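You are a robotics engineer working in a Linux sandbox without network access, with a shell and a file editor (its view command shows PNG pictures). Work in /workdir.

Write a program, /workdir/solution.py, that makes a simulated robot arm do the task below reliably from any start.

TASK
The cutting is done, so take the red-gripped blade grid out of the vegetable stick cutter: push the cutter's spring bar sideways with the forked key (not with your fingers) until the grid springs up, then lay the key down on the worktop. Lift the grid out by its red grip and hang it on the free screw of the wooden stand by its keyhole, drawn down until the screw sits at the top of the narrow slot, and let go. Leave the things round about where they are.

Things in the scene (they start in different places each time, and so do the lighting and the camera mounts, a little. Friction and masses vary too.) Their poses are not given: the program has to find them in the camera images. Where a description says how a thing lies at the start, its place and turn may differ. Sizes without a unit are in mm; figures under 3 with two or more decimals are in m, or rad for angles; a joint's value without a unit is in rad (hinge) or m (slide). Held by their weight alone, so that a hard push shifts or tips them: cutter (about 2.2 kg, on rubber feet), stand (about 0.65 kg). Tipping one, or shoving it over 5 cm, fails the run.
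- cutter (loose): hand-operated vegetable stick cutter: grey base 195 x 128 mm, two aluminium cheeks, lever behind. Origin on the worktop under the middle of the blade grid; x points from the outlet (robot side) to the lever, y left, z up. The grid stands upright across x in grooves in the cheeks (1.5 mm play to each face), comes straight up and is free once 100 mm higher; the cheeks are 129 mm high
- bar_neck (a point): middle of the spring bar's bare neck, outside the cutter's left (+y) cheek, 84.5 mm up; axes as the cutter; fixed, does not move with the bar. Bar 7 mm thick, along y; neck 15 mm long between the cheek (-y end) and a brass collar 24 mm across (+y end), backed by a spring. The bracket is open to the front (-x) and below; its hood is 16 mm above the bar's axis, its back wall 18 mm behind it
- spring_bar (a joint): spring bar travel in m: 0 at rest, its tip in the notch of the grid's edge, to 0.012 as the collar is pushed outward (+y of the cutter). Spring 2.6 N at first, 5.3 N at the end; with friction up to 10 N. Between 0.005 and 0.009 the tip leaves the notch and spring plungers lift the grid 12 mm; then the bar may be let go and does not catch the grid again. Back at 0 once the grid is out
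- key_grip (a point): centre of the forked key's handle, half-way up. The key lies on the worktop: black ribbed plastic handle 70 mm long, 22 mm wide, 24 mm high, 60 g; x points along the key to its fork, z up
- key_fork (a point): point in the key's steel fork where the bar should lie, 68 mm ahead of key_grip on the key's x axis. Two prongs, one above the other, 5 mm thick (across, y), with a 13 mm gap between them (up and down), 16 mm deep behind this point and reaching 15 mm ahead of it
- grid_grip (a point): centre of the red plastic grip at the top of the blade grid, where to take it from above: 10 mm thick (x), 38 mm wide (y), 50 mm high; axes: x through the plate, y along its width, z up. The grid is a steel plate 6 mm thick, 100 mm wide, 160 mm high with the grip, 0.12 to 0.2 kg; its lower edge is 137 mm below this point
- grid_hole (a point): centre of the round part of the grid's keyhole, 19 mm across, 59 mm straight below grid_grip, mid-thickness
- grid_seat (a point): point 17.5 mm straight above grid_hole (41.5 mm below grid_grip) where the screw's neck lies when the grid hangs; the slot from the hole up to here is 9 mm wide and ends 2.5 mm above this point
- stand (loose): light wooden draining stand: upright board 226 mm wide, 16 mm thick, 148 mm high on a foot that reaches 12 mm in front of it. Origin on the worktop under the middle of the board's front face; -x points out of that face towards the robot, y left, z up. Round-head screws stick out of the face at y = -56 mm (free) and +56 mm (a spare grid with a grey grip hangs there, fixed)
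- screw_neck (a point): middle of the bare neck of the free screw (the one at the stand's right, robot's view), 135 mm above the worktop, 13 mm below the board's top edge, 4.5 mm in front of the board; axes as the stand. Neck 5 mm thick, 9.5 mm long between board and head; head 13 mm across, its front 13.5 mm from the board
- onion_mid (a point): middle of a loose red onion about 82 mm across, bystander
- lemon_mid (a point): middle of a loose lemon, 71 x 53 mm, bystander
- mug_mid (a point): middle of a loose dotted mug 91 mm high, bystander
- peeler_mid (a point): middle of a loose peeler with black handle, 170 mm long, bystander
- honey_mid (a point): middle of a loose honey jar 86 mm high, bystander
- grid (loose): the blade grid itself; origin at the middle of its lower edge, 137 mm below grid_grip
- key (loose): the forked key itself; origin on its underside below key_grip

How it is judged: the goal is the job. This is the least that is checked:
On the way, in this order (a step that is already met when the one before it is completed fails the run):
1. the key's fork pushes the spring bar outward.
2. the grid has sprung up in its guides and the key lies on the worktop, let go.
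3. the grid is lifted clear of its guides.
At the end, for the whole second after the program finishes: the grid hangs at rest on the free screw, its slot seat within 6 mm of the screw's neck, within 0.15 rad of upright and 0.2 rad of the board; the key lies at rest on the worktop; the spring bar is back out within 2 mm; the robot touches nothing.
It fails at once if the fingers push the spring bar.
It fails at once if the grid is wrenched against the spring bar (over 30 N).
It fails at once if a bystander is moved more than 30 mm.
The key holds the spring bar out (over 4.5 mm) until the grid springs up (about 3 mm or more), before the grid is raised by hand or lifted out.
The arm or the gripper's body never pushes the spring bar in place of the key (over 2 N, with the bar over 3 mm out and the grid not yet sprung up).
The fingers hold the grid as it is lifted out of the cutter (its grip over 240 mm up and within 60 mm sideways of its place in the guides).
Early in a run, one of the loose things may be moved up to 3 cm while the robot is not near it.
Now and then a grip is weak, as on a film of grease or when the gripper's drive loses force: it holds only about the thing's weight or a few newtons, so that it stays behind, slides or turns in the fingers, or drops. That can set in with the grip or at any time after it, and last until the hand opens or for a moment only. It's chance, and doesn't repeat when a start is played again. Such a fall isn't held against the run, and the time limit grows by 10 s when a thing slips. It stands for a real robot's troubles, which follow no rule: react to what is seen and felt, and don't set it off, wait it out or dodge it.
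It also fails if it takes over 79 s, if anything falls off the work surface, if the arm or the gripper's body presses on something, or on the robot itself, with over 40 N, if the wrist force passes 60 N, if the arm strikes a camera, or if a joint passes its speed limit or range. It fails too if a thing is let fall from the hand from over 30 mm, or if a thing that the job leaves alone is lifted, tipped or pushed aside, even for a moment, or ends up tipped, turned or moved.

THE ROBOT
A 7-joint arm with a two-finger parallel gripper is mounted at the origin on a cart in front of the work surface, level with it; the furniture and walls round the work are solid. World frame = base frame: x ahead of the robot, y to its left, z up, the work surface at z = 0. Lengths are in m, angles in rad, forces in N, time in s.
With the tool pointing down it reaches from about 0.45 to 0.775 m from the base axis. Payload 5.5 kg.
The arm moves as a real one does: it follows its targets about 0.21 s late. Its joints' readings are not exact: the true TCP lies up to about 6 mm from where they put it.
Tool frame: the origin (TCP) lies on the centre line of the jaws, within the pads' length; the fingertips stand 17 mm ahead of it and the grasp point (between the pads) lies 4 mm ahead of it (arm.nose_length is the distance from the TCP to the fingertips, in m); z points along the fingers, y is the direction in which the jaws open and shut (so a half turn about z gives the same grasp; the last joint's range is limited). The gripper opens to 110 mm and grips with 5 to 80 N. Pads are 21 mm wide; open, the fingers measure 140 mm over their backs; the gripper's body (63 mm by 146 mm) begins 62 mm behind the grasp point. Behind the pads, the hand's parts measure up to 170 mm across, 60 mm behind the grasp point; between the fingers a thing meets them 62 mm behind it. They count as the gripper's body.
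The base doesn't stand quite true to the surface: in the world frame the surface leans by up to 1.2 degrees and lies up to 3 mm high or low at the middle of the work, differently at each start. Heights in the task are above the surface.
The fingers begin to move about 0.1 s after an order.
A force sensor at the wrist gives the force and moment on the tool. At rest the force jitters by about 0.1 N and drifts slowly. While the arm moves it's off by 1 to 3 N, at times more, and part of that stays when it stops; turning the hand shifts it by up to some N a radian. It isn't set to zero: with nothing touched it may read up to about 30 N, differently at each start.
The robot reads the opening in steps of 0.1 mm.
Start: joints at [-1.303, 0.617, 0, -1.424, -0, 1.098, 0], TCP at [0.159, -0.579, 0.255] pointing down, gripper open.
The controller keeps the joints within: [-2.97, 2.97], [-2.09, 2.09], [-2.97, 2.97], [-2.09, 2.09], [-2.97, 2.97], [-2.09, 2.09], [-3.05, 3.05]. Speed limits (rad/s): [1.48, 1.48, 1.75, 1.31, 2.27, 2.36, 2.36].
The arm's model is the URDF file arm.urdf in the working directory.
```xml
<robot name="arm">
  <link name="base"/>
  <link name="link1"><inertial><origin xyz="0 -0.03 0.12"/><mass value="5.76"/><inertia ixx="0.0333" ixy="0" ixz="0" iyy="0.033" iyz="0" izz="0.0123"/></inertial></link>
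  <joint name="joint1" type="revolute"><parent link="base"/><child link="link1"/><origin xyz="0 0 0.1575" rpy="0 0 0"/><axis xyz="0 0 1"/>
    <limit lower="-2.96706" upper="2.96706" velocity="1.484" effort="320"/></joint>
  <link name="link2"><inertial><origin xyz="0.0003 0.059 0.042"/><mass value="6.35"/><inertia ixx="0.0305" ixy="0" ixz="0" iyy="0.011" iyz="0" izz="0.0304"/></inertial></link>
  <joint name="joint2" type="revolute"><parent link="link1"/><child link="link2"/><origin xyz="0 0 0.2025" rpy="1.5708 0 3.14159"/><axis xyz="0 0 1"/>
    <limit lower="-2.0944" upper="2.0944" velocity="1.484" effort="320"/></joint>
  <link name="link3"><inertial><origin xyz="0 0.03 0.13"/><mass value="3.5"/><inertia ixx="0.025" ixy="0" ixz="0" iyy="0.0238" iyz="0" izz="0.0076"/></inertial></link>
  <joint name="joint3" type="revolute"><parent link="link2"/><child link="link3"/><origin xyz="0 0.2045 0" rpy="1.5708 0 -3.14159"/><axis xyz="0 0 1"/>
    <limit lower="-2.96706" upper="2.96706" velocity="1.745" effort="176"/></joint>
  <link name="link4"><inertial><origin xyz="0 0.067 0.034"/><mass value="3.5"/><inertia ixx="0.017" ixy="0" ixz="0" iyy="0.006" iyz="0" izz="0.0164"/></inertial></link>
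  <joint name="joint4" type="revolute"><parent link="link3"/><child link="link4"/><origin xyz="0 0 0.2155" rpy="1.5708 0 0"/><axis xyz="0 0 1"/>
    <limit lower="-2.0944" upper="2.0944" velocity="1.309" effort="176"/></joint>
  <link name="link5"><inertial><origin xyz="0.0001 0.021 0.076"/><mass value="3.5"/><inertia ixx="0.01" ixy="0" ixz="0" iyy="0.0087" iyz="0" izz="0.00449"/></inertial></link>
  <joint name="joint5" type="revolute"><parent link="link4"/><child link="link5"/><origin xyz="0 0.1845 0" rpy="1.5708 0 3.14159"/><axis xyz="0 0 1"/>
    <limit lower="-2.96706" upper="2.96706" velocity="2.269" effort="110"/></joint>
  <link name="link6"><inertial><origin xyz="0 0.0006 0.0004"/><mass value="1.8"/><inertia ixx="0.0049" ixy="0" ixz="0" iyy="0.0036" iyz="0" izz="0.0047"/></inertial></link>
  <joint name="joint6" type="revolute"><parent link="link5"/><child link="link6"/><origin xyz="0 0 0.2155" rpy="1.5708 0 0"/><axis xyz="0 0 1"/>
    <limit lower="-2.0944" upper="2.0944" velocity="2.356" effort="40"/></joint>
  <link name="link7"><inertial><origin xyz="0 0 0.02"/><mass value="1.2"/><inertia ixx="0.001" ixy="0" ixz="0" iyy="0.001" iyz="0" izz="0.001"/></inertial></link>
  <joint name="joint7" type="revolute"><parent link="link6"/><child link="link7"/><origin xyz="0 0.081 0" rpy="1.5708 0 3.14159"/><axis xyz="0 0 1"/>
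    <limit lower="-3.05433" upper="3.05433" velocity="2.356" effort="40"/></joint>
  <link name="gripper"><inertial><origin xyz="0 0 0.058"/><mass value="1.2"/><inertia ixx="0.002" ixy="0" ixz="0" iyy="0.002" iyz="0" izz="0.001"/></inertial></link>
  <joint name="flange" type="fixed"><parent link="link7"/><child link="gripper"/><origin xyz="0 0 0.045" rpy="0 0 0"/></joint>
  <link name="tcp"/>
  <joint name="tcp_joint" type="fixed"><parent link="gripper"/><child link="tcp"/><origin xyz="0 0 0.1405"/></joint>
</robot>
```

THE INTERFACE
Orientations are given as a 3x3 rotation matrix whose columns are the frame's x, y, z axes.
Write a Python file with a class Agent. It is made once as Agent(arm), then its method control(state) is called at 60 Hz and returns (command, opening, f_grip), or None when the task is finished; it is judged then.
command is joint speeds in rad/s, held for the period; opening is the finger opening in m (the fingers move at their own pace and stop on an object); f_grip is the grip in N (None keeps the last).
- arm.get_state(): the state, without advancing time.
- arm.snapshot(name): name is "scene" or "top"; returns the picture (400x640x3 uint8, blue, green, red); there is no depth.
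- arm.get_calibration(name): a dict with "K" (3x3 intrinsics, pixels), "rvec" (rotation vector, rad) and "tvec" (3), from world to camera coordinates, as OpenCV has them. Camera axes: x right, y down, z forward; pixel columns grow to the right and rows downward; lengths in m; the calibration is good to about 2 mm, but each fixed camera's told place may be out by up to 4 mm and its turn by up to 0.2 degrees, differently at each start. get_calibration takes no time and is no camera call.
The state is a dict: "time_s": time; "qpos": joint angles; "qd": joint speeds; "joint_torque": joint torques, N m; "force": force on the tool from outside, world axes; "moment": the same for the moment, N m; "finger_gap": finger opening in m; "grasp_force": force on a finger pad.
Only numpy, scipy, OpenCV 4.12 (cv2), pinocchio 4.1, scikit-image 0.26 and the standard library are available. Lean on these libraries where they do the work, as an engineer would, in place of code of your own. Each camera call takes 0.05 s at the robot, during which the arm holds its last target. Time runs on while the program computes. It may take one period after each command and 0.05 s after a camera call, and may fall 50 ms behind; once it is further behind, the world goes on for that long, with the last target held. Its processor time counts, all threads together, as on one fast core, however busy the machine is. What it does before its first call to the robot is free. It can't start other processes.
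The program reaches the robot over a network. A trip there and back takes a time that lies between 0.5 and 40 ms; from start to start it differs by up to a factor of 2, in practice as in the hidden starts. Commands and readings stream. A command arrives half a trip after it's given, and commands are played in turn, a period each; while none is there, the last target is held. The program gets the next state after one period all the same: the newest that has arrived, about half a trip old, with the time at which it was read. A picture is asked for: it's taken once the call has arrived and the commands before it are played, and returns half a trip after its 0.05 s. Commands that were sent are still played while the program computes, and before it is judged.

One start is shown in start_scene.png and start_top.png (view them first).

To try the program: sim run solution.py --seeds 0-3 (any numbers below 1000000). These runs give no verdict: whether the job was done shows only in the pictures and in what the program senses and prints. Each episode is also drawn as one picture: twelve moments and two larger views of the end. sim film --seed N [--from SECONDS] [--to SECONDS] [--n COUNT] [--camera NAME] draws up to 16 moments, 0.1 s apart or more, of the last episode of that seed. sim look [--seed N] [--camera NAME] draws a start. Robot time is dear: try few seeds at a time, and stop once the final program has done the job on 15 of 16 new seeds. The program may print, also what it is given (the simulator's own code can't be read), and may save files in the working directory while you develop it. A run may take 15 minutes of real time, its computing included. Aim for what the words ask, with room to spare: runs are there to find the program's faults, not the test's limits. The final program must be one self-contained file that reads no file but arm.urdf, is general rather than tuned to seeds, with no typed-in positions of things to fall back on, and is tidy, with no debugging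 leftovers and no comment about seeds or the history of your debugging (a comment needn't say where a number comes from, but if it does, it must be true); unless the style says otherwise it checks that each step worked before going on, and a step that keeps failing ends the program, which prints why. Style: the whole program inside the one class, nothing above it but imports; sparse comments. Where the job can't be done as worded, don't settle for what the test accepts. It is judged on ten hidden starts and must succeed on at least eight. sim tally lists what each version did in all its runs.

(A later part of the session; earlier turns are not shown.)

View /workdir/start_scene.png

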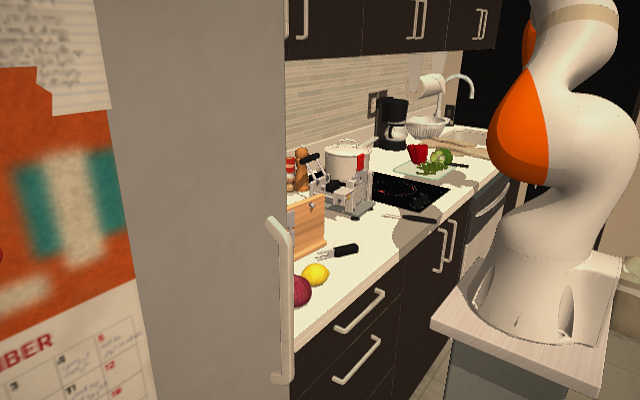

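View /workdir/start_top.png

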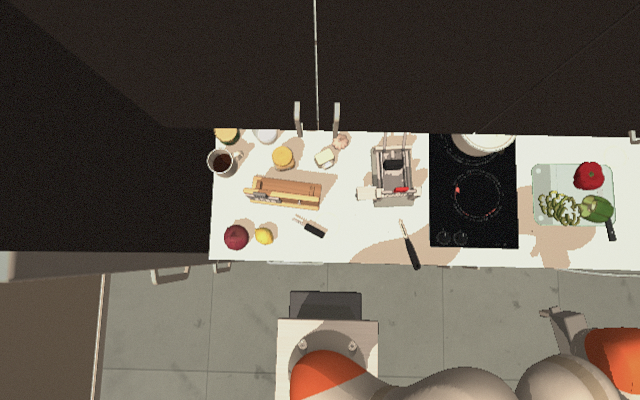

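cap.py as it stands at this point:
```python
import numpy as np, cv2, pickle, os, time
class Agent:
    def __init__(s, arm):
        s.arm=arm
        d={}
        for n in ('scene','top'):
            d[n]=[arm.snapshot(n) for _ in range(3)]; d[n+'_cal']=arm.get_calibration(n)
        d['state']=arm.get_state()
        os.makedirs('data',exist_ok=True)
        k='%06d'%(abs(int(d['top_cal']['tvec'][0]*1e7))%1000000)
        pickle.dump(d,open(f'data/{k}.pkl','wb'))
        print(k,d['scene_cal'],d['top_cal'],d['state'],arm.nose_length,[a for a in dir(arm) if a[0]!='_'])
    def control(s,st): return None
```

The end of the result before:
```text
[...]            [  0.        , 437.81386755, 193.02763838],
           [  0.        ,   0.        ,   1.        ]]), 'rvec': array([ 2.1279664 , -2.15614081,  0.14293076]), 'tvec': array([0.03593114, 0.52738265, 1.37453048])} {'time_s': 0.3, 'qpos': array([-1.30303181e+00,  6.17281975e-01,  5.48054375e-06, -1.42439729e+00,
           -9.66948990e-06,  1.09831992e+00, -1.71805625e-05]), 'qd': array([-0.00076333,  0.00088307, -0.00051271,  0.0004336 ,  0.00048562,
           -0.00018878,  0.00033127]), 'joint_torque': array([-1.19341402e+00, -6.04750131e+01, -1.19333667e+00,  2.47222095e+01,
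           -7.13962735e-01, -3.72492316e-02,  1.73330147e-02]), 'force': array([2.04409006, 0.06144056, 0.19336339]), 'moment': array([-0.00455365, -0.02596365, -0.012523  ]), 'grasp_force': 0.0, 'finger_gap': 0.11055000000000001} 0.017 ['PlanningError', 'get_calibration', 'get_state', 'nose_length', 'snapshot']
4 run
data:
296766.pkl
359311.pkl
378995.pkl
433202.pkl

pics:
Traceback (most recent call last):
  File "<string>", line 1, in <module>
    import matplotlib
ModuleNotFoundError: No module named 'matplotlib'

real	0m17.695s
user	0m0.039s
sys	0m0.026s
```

```bash
cd /workdir; mv data/378995.pkl data/s0.pkl; mv data/296766.pkl data/s1.pkl; mv data/433202.pkl data/s2.pkl; mv data/359311.pkl data/s3.pkl; ls . pics; sim look --seed 1; sim look --seed 1 --camera foo
cat > v.py <<'E'
import pickle,cv2,numpy as np
T=[];S=[]
for i in range(4):
    d=pickle.load(open(f'data/s{i}.pkl','rb'))
    for n in('scene','top'):
        c=d[n+'_cal'];R=cv2.Rodrigues(c['rvec'])[0];print(n,-R.T@c['tvec'],R[2], np.std(d[n][0].astype(float)-d[n][1]))
    T.append(cv2.resize(d['top'][0][110:280,200:450],None,fx=4,fy=4,interpolation=cv2.INTER_CUBIC))
    S.append(cv2.resize(d['scene'][0][130:300,260:460],None,fx=5,fy=5,interpolation=cv2.INTER_CUBIC))
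cv2.imwrite('pics/t.png',np.vstack([np.hstack(T[:2]),np.hstack(T[2:])]))
cv2.imwrite('pics/s.png',np.vstack([np.hstack(S[:2]),np.hstack(S[2:])]))
E
python3 v.py
```

View /workdir/pics/t.png

View /workdir/pics/s.png

```text
.:
arm.urdf
cap.py
data
pics
start_scene.png
start_top.png

pics:
picture: /workdir/pics/look_1.png
scene [-0.08232015  0.82588619  0.5297831 ] [ 0.54055615 -0.75213822 -0.37694449] 0.7926138504822453
top [0.35238543 0.0266901  1.42603138] [ 0.14029222  0.00934401 -0.99006605] 4.924707358315124
scene [-0.05847113  0.85010951  0.53125493] [ 0.55467813 -0.73900878 -0.38235874] 0.7973735499185693
top [0.37768365 0.03267516 1.42281625] [ 0.09958871 -0.00906143 -0.99498743] 4.988231371593817
scene [-0.08839996  0.82243204  0.53688245] [ 0.55140627 -0.73967544 -0.38578669] 0.847630021890653
top [0.33357012 0.00448128 1.44551845] [ 0.1392699   0.01600554 -0.9901251 ] 5.533671666870438
scene [-0.08808702  0.83801039  0.52284337] [ 0.56259332 -0.74248964 -0.36359027] 0.8636120300707981
top [0.32556704 0.01571183 1.43614651] [ 0.14316578  0.00940069 -0.98965407] 5.200687936175281
refused: cameras: scene, top
```

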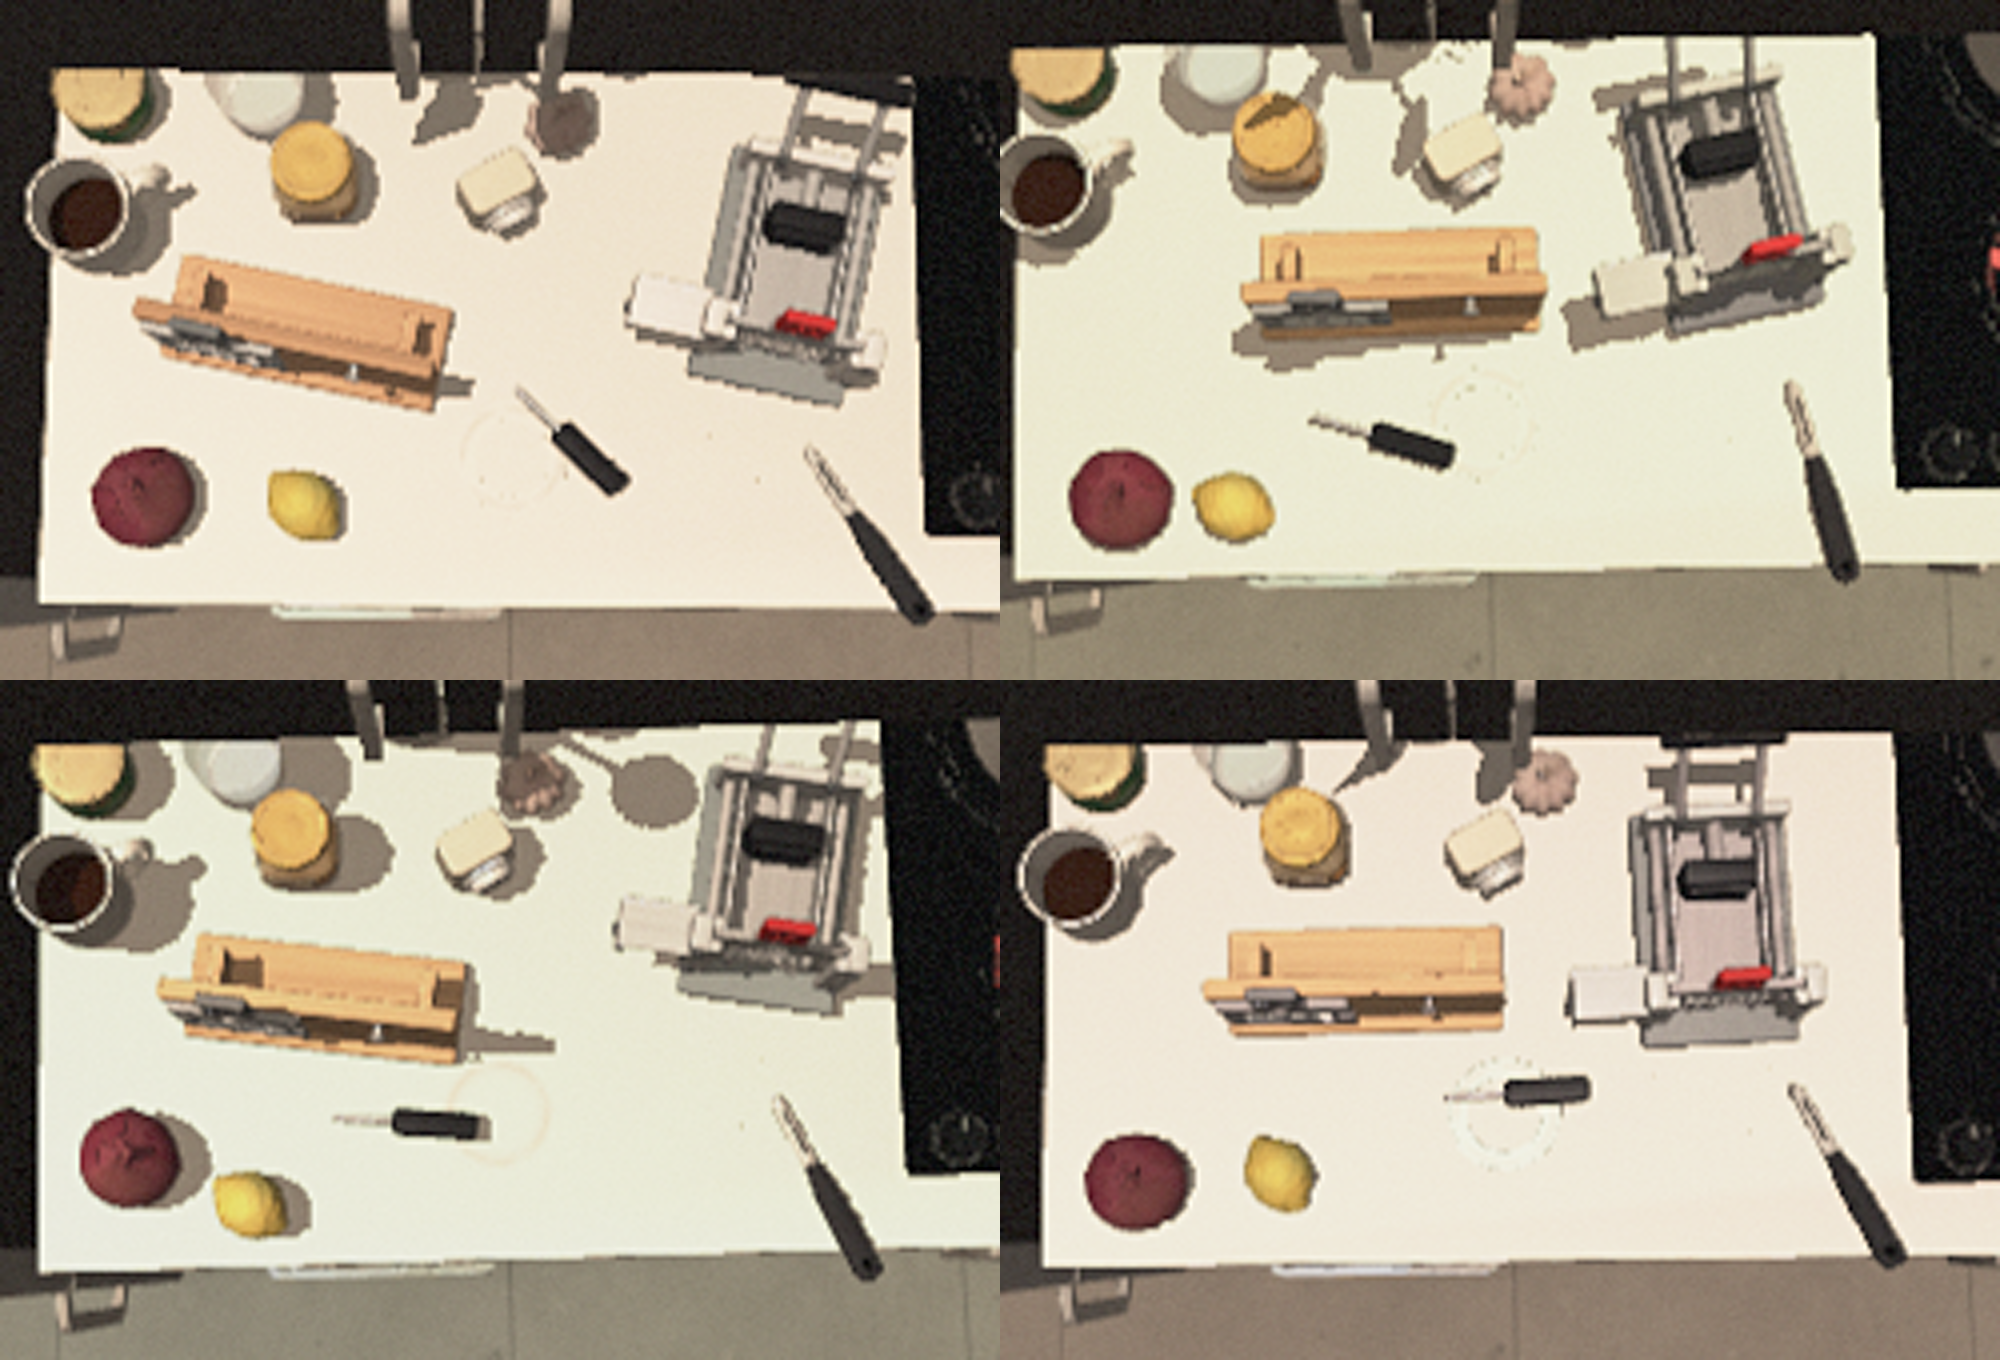

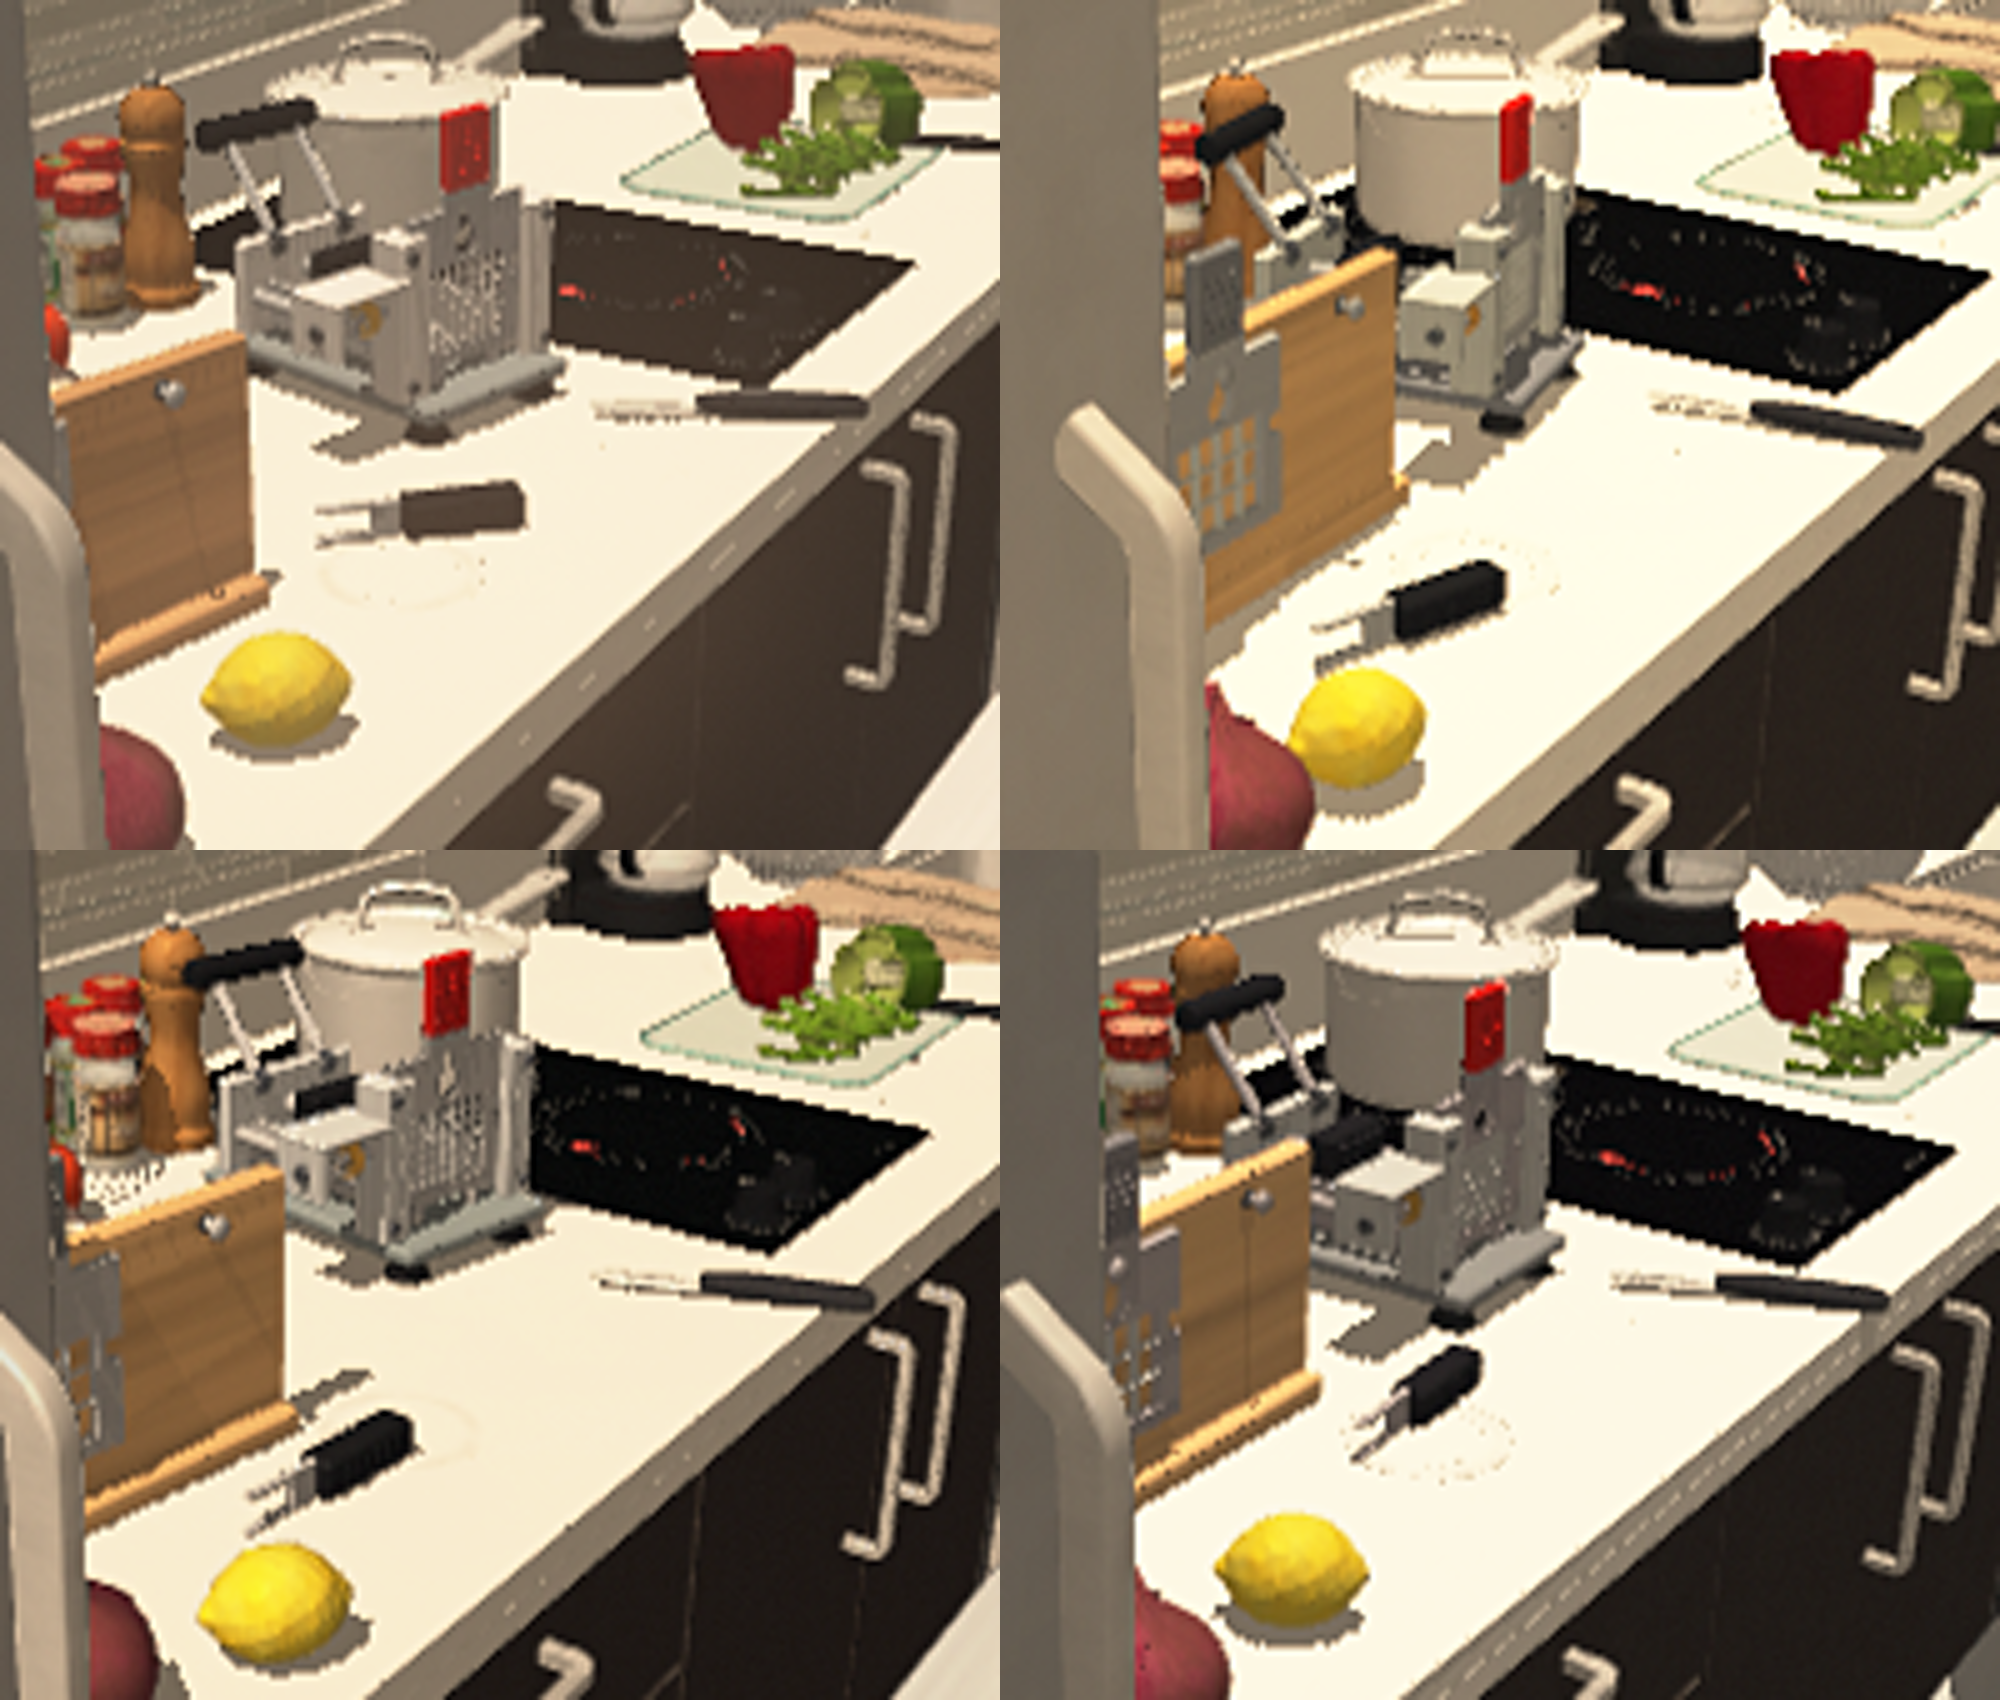

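```bash
cd /workdir; sed -i 's/print(k,.*/print("KEY",k)/' cap.py; sim run cap.py --seeds 4-15 > o.txt; python3 - <<'E'
import re,os
t=open('o.txt').read()
for s,k in re.findall(r'seed (\d+):.*?KEY (\d+)',t,re.S): os.rename(f'data/{k}.pkl',f'data/s{s}.pkl')
E
cat > u.py <<'E'
import pickle,cv2,numpy as np
np.set_printoptions(precision=4,suppress=True,linewidth=160)
def load(i):
    d=pickle.load(open(f'data/s{i}.pkl','rb'))
    return {n:(np.mean(d[n],0).astype(np.float32),d[n+'_cal']) for n in('scene','top')}
def proj(c,P):
    P=np.asarray(P,float);R=cv2.Rodrigues(c['rvec'])[0];p=(P@R.T+c['tvec'])@c['K'].T;return p[...,:2]/p[...,2:]
def ray(c,uv):
    R=cv2.Rodrigues(c['rvec'])[0];d=R.T@np.linalg.solve(c['K'],[*uv,1]);return -R.T@c['tvec'],d/np.linalg.norm(d)
def back(c,uv,z):
    o,d=ray(c,uv);return o+d*(z-o[2])/d[2]
def ortho(im,c,z,x0,x1,y0,y1,s=.001):
    X,Y=np.meshgrid(np.arange(x1,x0,-s),np.arange(y1,y0,-s),indexing='ij')
    p=proj(c,np.stack([X,Y,X*0+z],-1)).astype(np.float32)
    return cv2.remap(im,p[...,0],p[...,1],cv2.INTER_CUBIC)
E
python3 - <<'E'
from u import *
T=[];S=[]
for i in range(16):
    d=load(i);T.append(ortho(*d['top'],0,.3,.78,-.4,.38,.0016));S.append(cv2.resize(d['scene'][0][130:300,250:450],None,fx=2.5,fy=2.5,interpolation=cv2.INTER_CUBIC))
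cv2.imwrite('pics/t.png',np.vstack([np.hstack(T[i:i+4]) for i in range(0,16,4)]))
cv2.imwrite('pics/s.png',np.vstack([np.hstack(S[i:i+4]) for i in range(0,16,4)]))
d=load(0);cv2.imwrite('pics/f.png',np.vstack([cv2.resize(d[n][0],None,fx=2,fy=2) for n in d]))
E
```

View /workdir/pics/t.png

View /workdir/pics/s.png

View /workdir/pics/f.png

```text
[ WARN:0@0.583] global loadsave.cpp:1063 imwrite_ Unsupported depth image for selected encoder is fallbacked to CV_8U.
```

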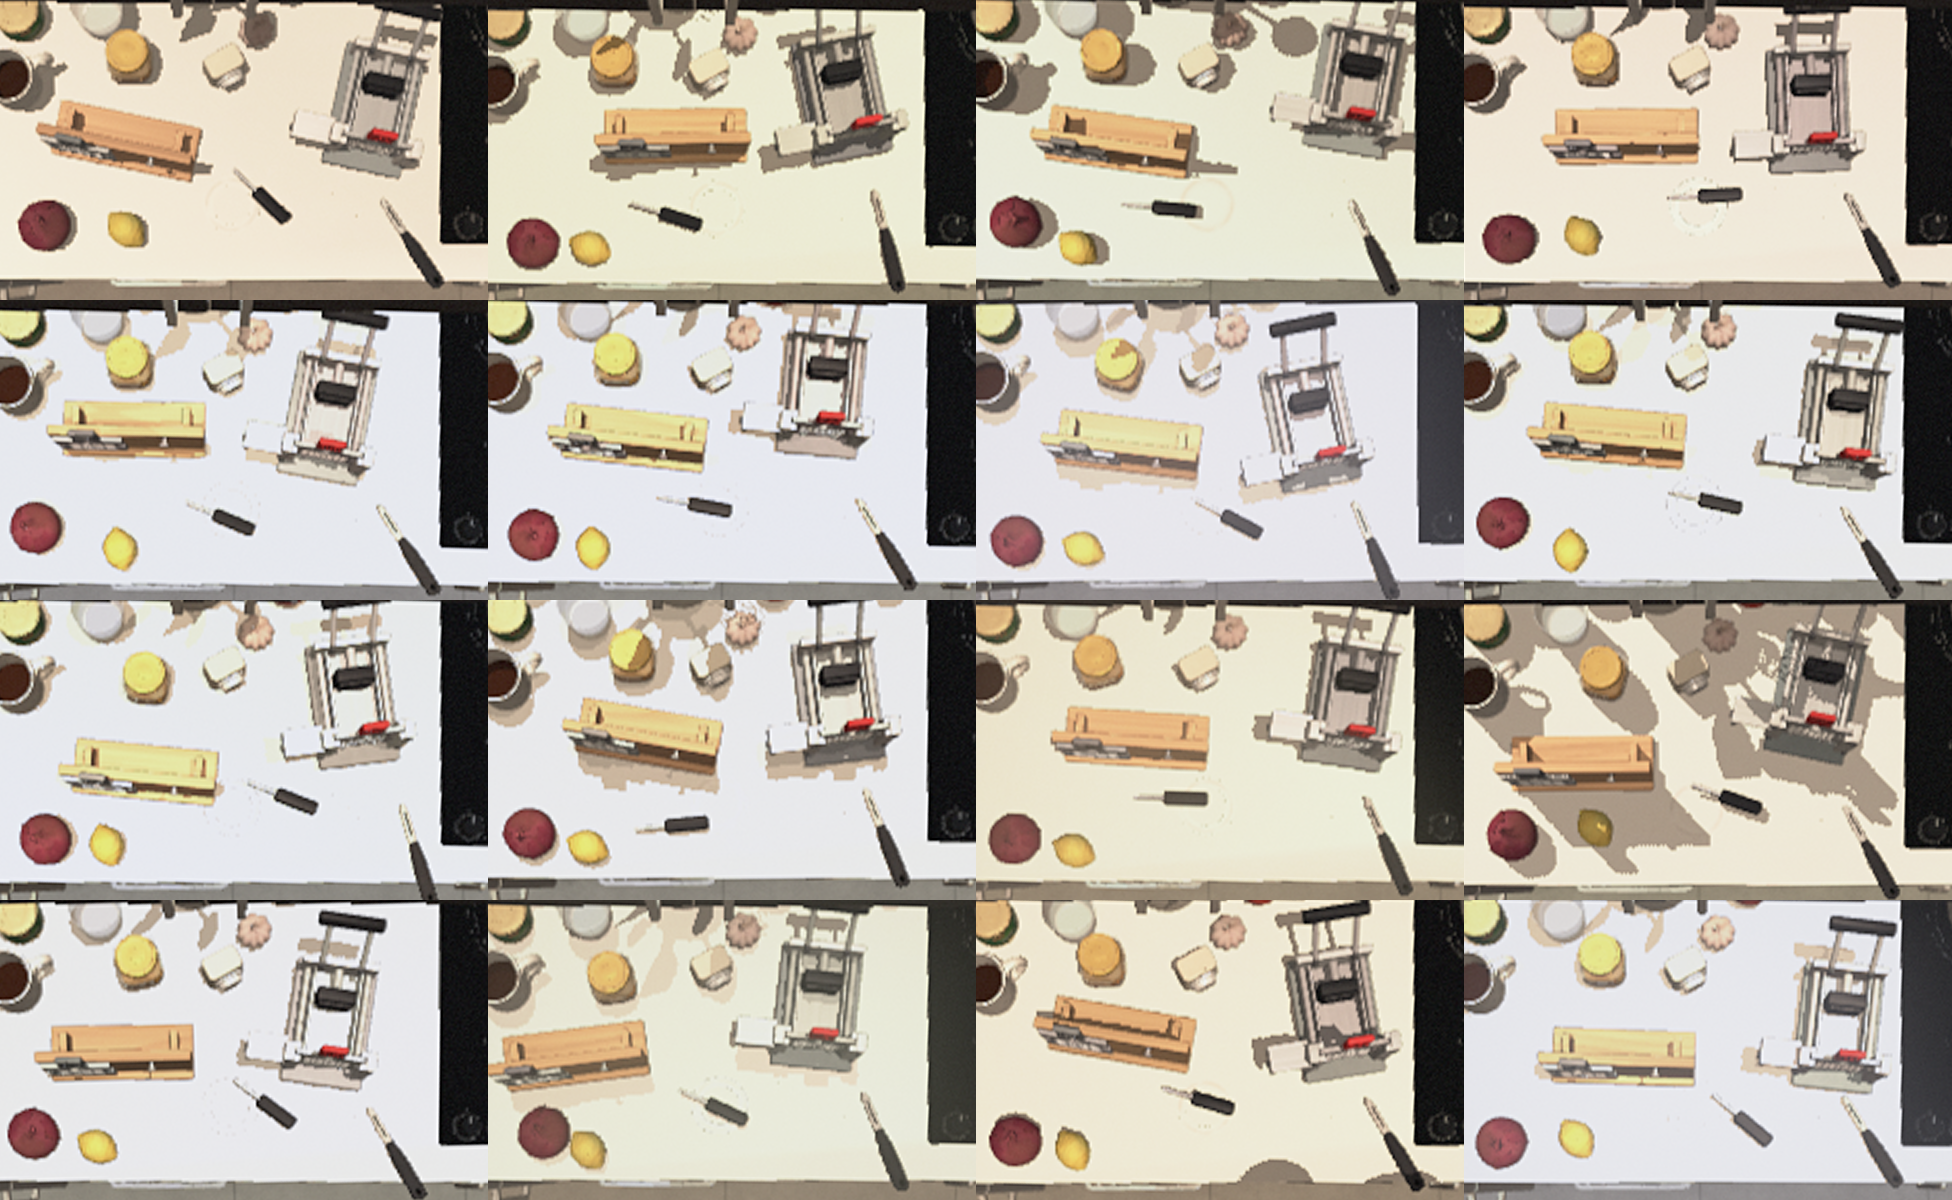

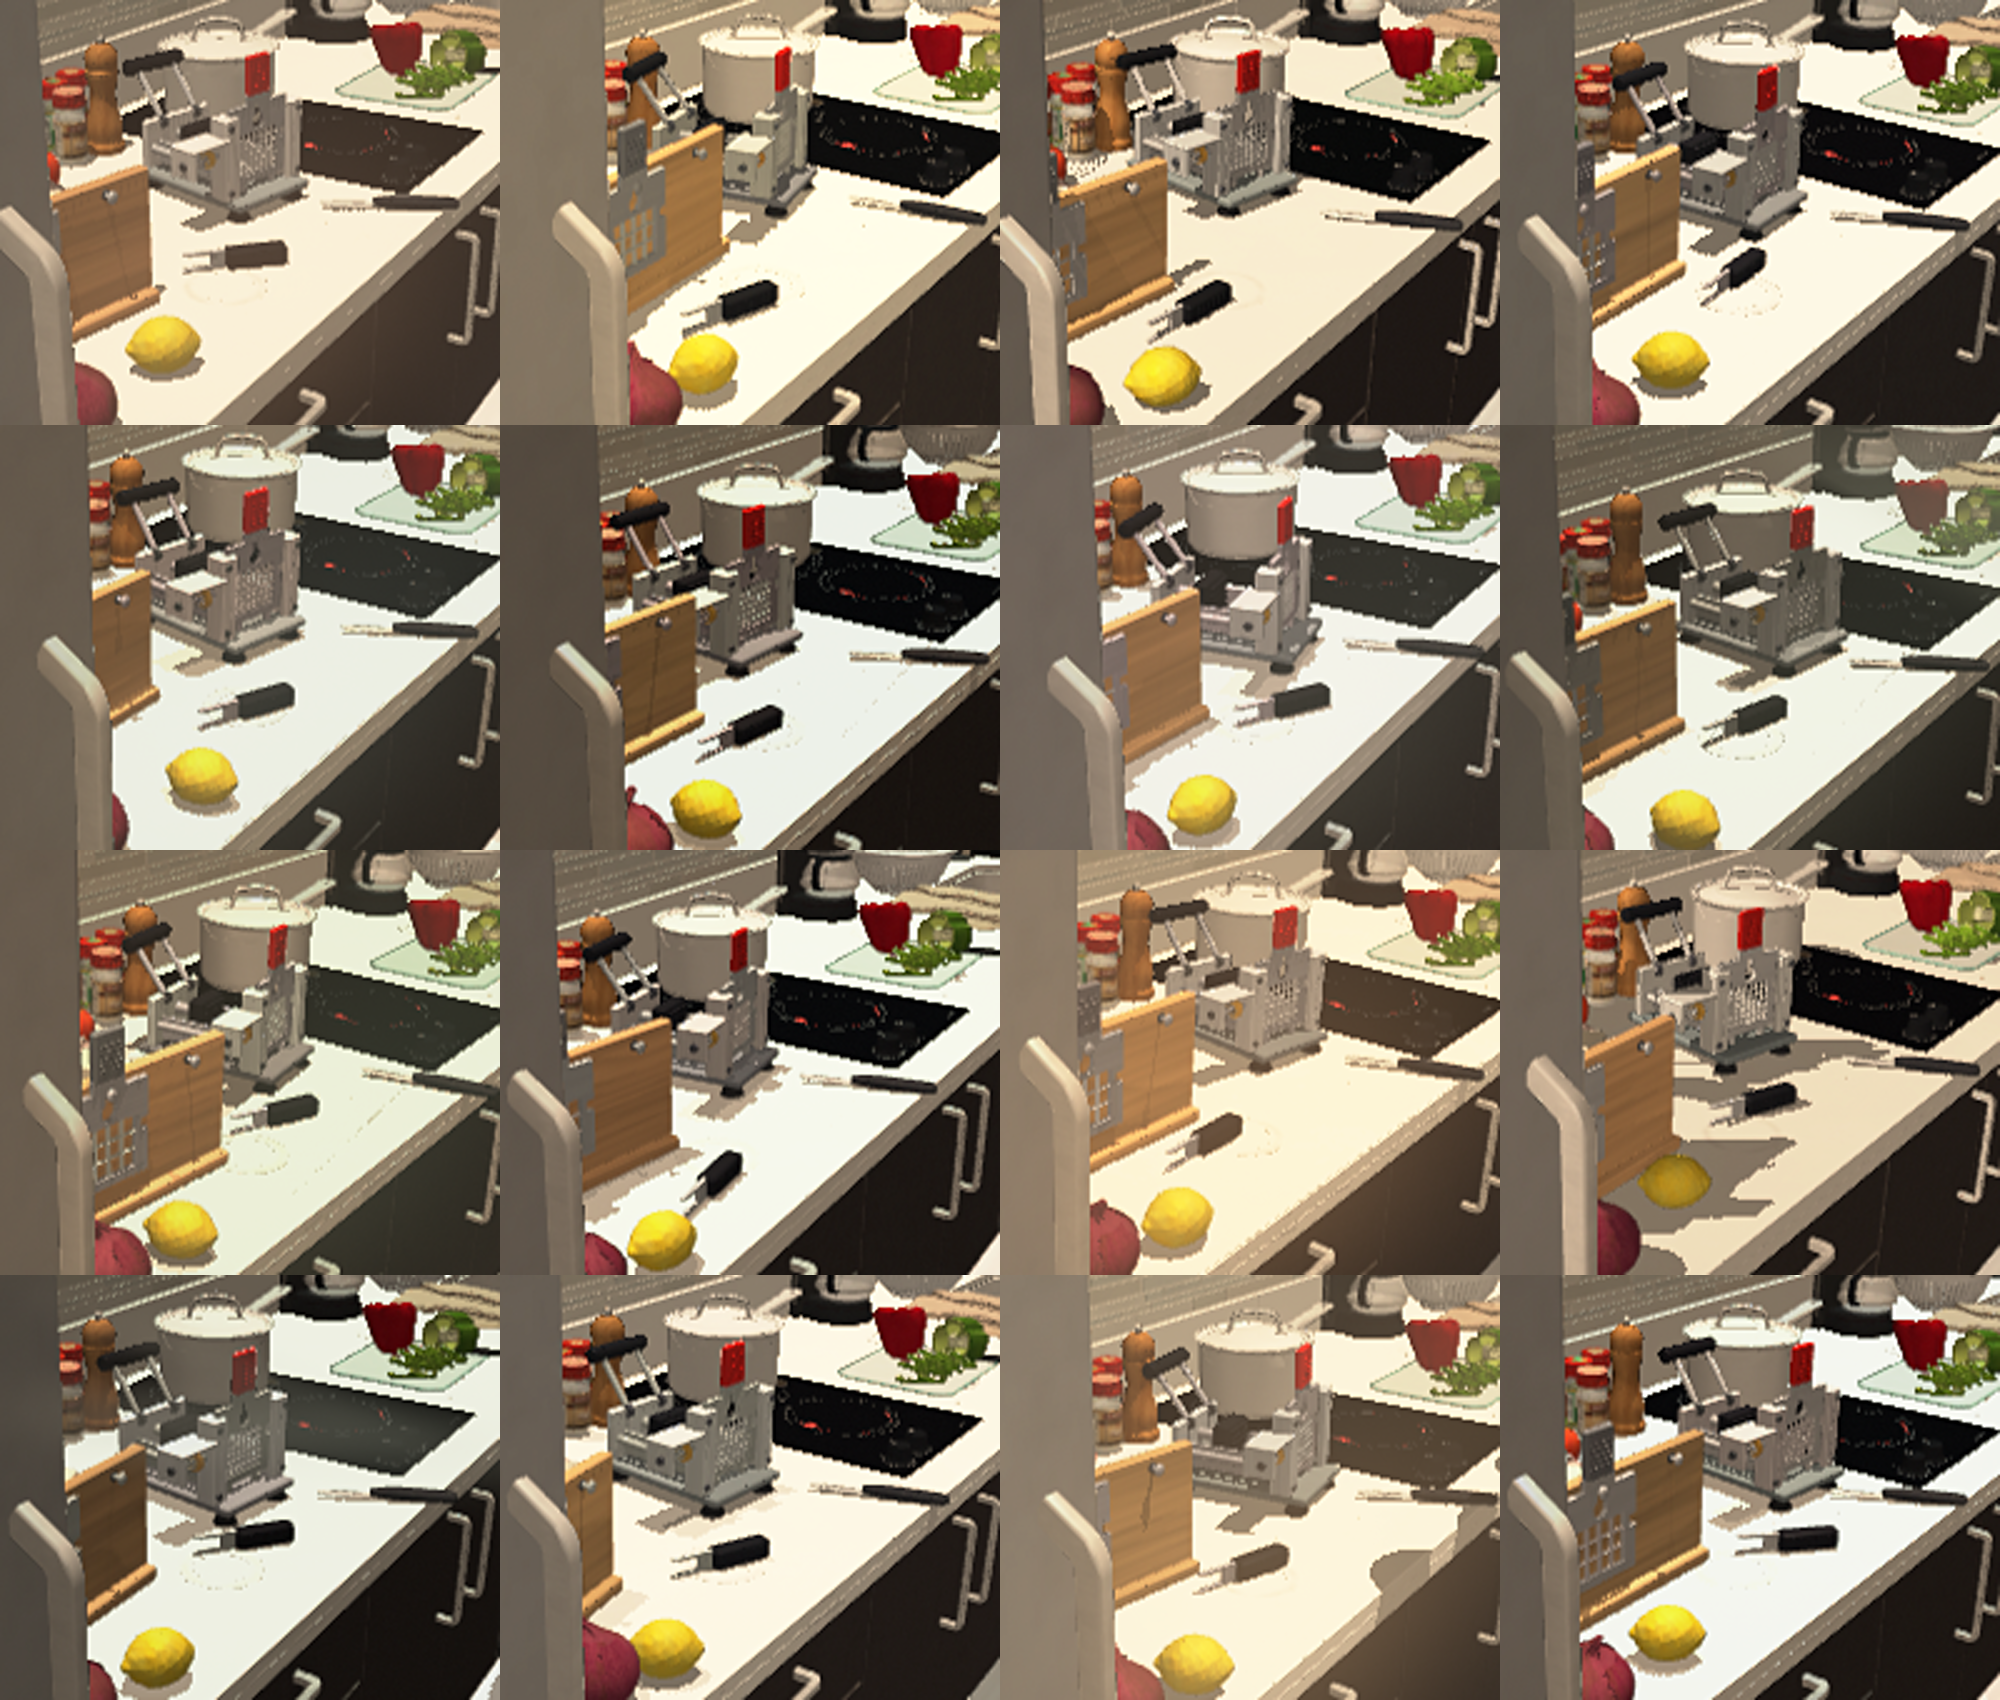

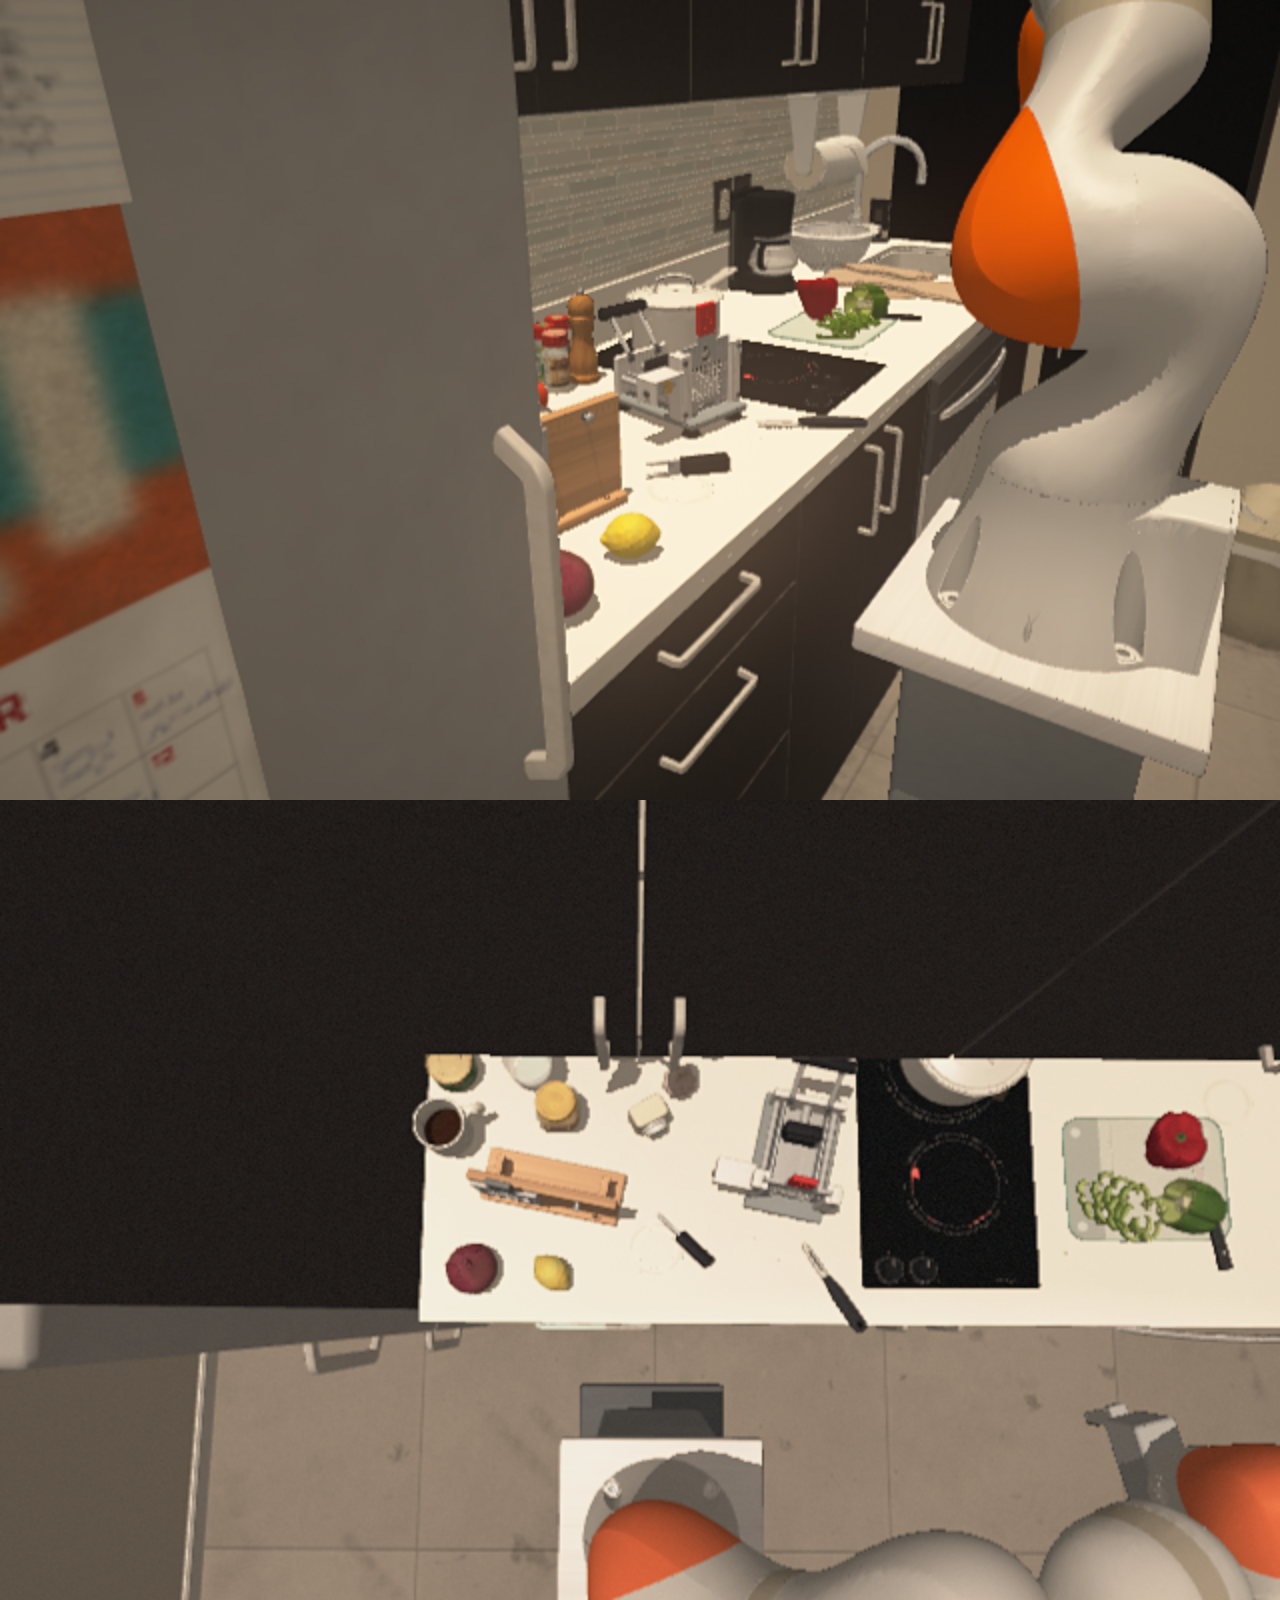

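```bash
cd /workdir; cat > coarse.py <<'E'
from u import *
from skimage.measure import label,regionprops
def tri(ca,ua,cb,ub):
    A=0;b=0
    for c,u in((ca,ua),(cb,ub)):
        o,d=ray(c,u);M=np.eye(3)-np.outer(d,d);A=A+M;b=b+M@o
    return np.linalg.solve(A,b)
def blobs(m):
    out=[]
    for r in regionprops(label(m)):
        if r.area<150: continue
        P=np.array([.8,.4])-r.coords*.001
        c=P.mean(0);w,v=np.linalg.eigh(np.cov(P.T));out.append((c,np.sqrt(12*w),v[:,1],P))
    return out
def coarse(d):
    im,c=d['top']
    o=ortho(im,c,.165,.3,.8,-.4,.4)
    red=[b for b in blobs((o[...,2]>1.7*o[...,1])&(o[...,2]>1.7*o[...,0])&(o[...,2]>90)) if .03<b[1][1]<.055 and b[1][0]<.028 and b[0][1]>-.33]
    g=red[0][0]
    o=ortho(im,c,.08,.3,.8,-.4,.4)
    k=min([b for b in blobs(cv2.morphologyEx((o.max(2)<np.percentile(o.max(2),3)+65).astype('u1'),cv2.MORPH_OPEN,np.ones((11,11))))],key=lambda b:np.linalg.norm(b[0]-g-[.08,0]))
    v=k[0]-g
    o=ortho(im,c,.07,.3,.8,-.4,.4)
    w=max(blobs((o[...,2]-o[...,0]>.27*o[...,2])&(o[...,1]>.55*o[...,2])&(o[...,2]>60)),key=lambda b:len(b[3]))
    a=w[2]*np.sign(w[2][1])
    return dict(cut=[*g,np.arctan2(v[1],v[0])],kd=np.linalg.norm(v),ks=k[1],st=[*w[0],np.arctan2(-a[0],a[1])],ws=w[1],n=len(red))
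if __name__=='__main__':
    d=load(0);cs,ct=d['scene'][1],d['top'][1]
    print('handle',tri(cs,(573/2,66/2),ct,(675/2,265/2)),tri(cs,(532/2,66/2),ct,(605/2,265/2)))
    for z in(.44,.46,.48,.5):print(back(ct,(320,128),z),back(cs,(345,50),z))
    print('fridge',back(ct,(210,260),0),'hob',back(ct,(431,243),0))
    for i in range(16): print(i,{k:np.round(v,3) for k,v in coarse(load(i)).items()})
E
python3 coarse.py
```

```text
handle [ 0.6052 -0.008   0.5266] [0.6048 0.0659 0.5284]
[0.6447 0.0327 0.44  ] [ 0.9966 -0.9187  0.44  ]
[0.6388 0.0325 0.46  ] [ 0.7563 -0.5301  0.46  ]
[0.6329 0.0324 0.48  ] [ 0.5159 -0.1415  0.48  ]
[0.6269 0.0323 0.5   ] [0.2756 0.2472 0.5   ]
fridge [0.3352 0.3888 0.    ] hob [ 0.3924 -0.3246  0.    ]
0 {'cut': array([ 0.539, -0.202, -0.175]), 'kd': np.float64(0.09), 'ks': array([0.033, 0.06 ]), 'st': array([ 0.547,  0.168, -0.238]), 'ws': array([0.083, 0.225]), 'n': np.int64(1)}
1 {'cut': array([ 0.563, -0.197,  0.26 ]), 'kd': np.float64(0.089), 'ks': array([0.032, 0.061]), 'st': array([ 0.556,  0.073, -0.029]), 'ws': array([0.084, 0.221]), 'n': np.int64(1)}
2 {'cut': array([ 0.57 , -0.208, -0.162]), 'kd': np.float64(0.088), 'ks': array([0.034, 0.062]), 'st': array([ 0.545,  0.141, -0.18 ]), 'ws': array([0.082, 0.223]), 'n': np.int64(1)}
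3 {'cut': array([ 0.534, -0.17 ,  0.028]), 'kd': np.float64(0.092), 'ks': array([0.031, 0.055]), 'st': array([ 0.554,  0.11 , -0.036]), 'ws': array([0.083, 0.221]), 'n': np.int64(1)}
4 {'cut': array([ 0.529, -0.129, -0.174]), 'kd': np.float64(0.089), 'ks': array([0.03 , 0.058]), 'st': array([ 0.566,  0.153, -0.062]), 'ws': array([0.082, 0.216]), 'n': np.int64(1)}
5 {'cut': array([ 0.563, -0.149,  0.156]), 'kd': np.float64(0.083), 'ks': array([0.017, 0.026]), 'st': array([ 0.551,  0.134, -0.162]), 'ws': array([0.08 , 0.219]), 'n': np.int64(1)}
6 {'cut': array([ 0.518, -0.167,  0.27 ]), 'kd': np.float64(0.09), 'ks': array([0.029, 0.059]), 'st': array([ 0.552,  0.126, -0.187]), 'ws': array([0.063, 0.216]), 'n': np.int64(2)}
7 {'cut': array([ 0.513, -0.217, -0.035]), 'kd': np.float64(0.091), 'ks': array([0.031, 0.059]), 'st': array([ 0.555,  0.13 , -0.133]), 'ws': array([0.081, 0.22 ]), 'n': np.int64(1)}
8 {'cut': array([ 0.55 , -0.19 ,  0.166]), 'kd': np.float64(0.089), 'ks': array([0.029, 0.057]), 'st': array([ 0.5  ,  0.138, -0.144]), 'ws': array([0.079, 0.22 ]), 'n': np.int64(1)}
9 {'cut': array([ 0.556, -0.186,  0.175]), 'kd': np.float64(0.087), 'ks': array([0.03 , 0.057]), 'st': array([ 0.553,  0.113, -0.223]), 'ws': array([0.082, 0.218]), 'n': np.int64(1)}
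10 {'cut': array([ 0.548, -0.206, -0.107]), 'kd': np.float64(0.088), 'ks': array([0.033, 0.062]), 'st': array([ 0.552,  0.113, -0.112]), 'ws': array([0.083, 0.221]), 'n': np.int64(1)}
11 {'cut': array([ 0.561, -0.165, -0.184]), 'kd': np.float64(0.088), 'ks': array([0.034, 0.06 ]), 'st': array([ 0.512,  0.179, -0.034]), 'ws': array([0.083, 0.222]), 'n': np.int64(1)}
12 {'cut': array([ 0.514, -0.133, -0.103]), 'kd': np.float64(0.084), 'ks': array([0.017, 0.053]), 'st': array([ 0.529,  0.173, -0.033]), 'ws': array([0.08 , 0.219]), 'n': np.int64(1)}
13 {'cut': array([ 0.546, -0.14 , -0.061]), 'kd': np.float64(0.088), 'ks': array([0.032, 0.061]), 'st': array([0.526, 0.225, 0.081]), 'ws': array([0.082, 0.223]), 'n': np.int64(1)}
14 {'cut': array([ 0.527, -0.201,  0.19 ]), 'kd': np.float64(0.093), 'ks': array([0.031, 0.063]), 'st': array([ 0.556,  0.137, -0.216]), 'ws': array([0.083, 0.222]), 'n': np.int64(1)}
15 {'cut': array([ 0.509, -0.214,  0.074]), 'kd': np.float64(0.081), 'ks': array([0.016, 0.018]), 'st': array([ 0.533,  0.119, -0.035]), 'ws': array([0.053, 0.22 ]), 'n': np.int64(1)}
```

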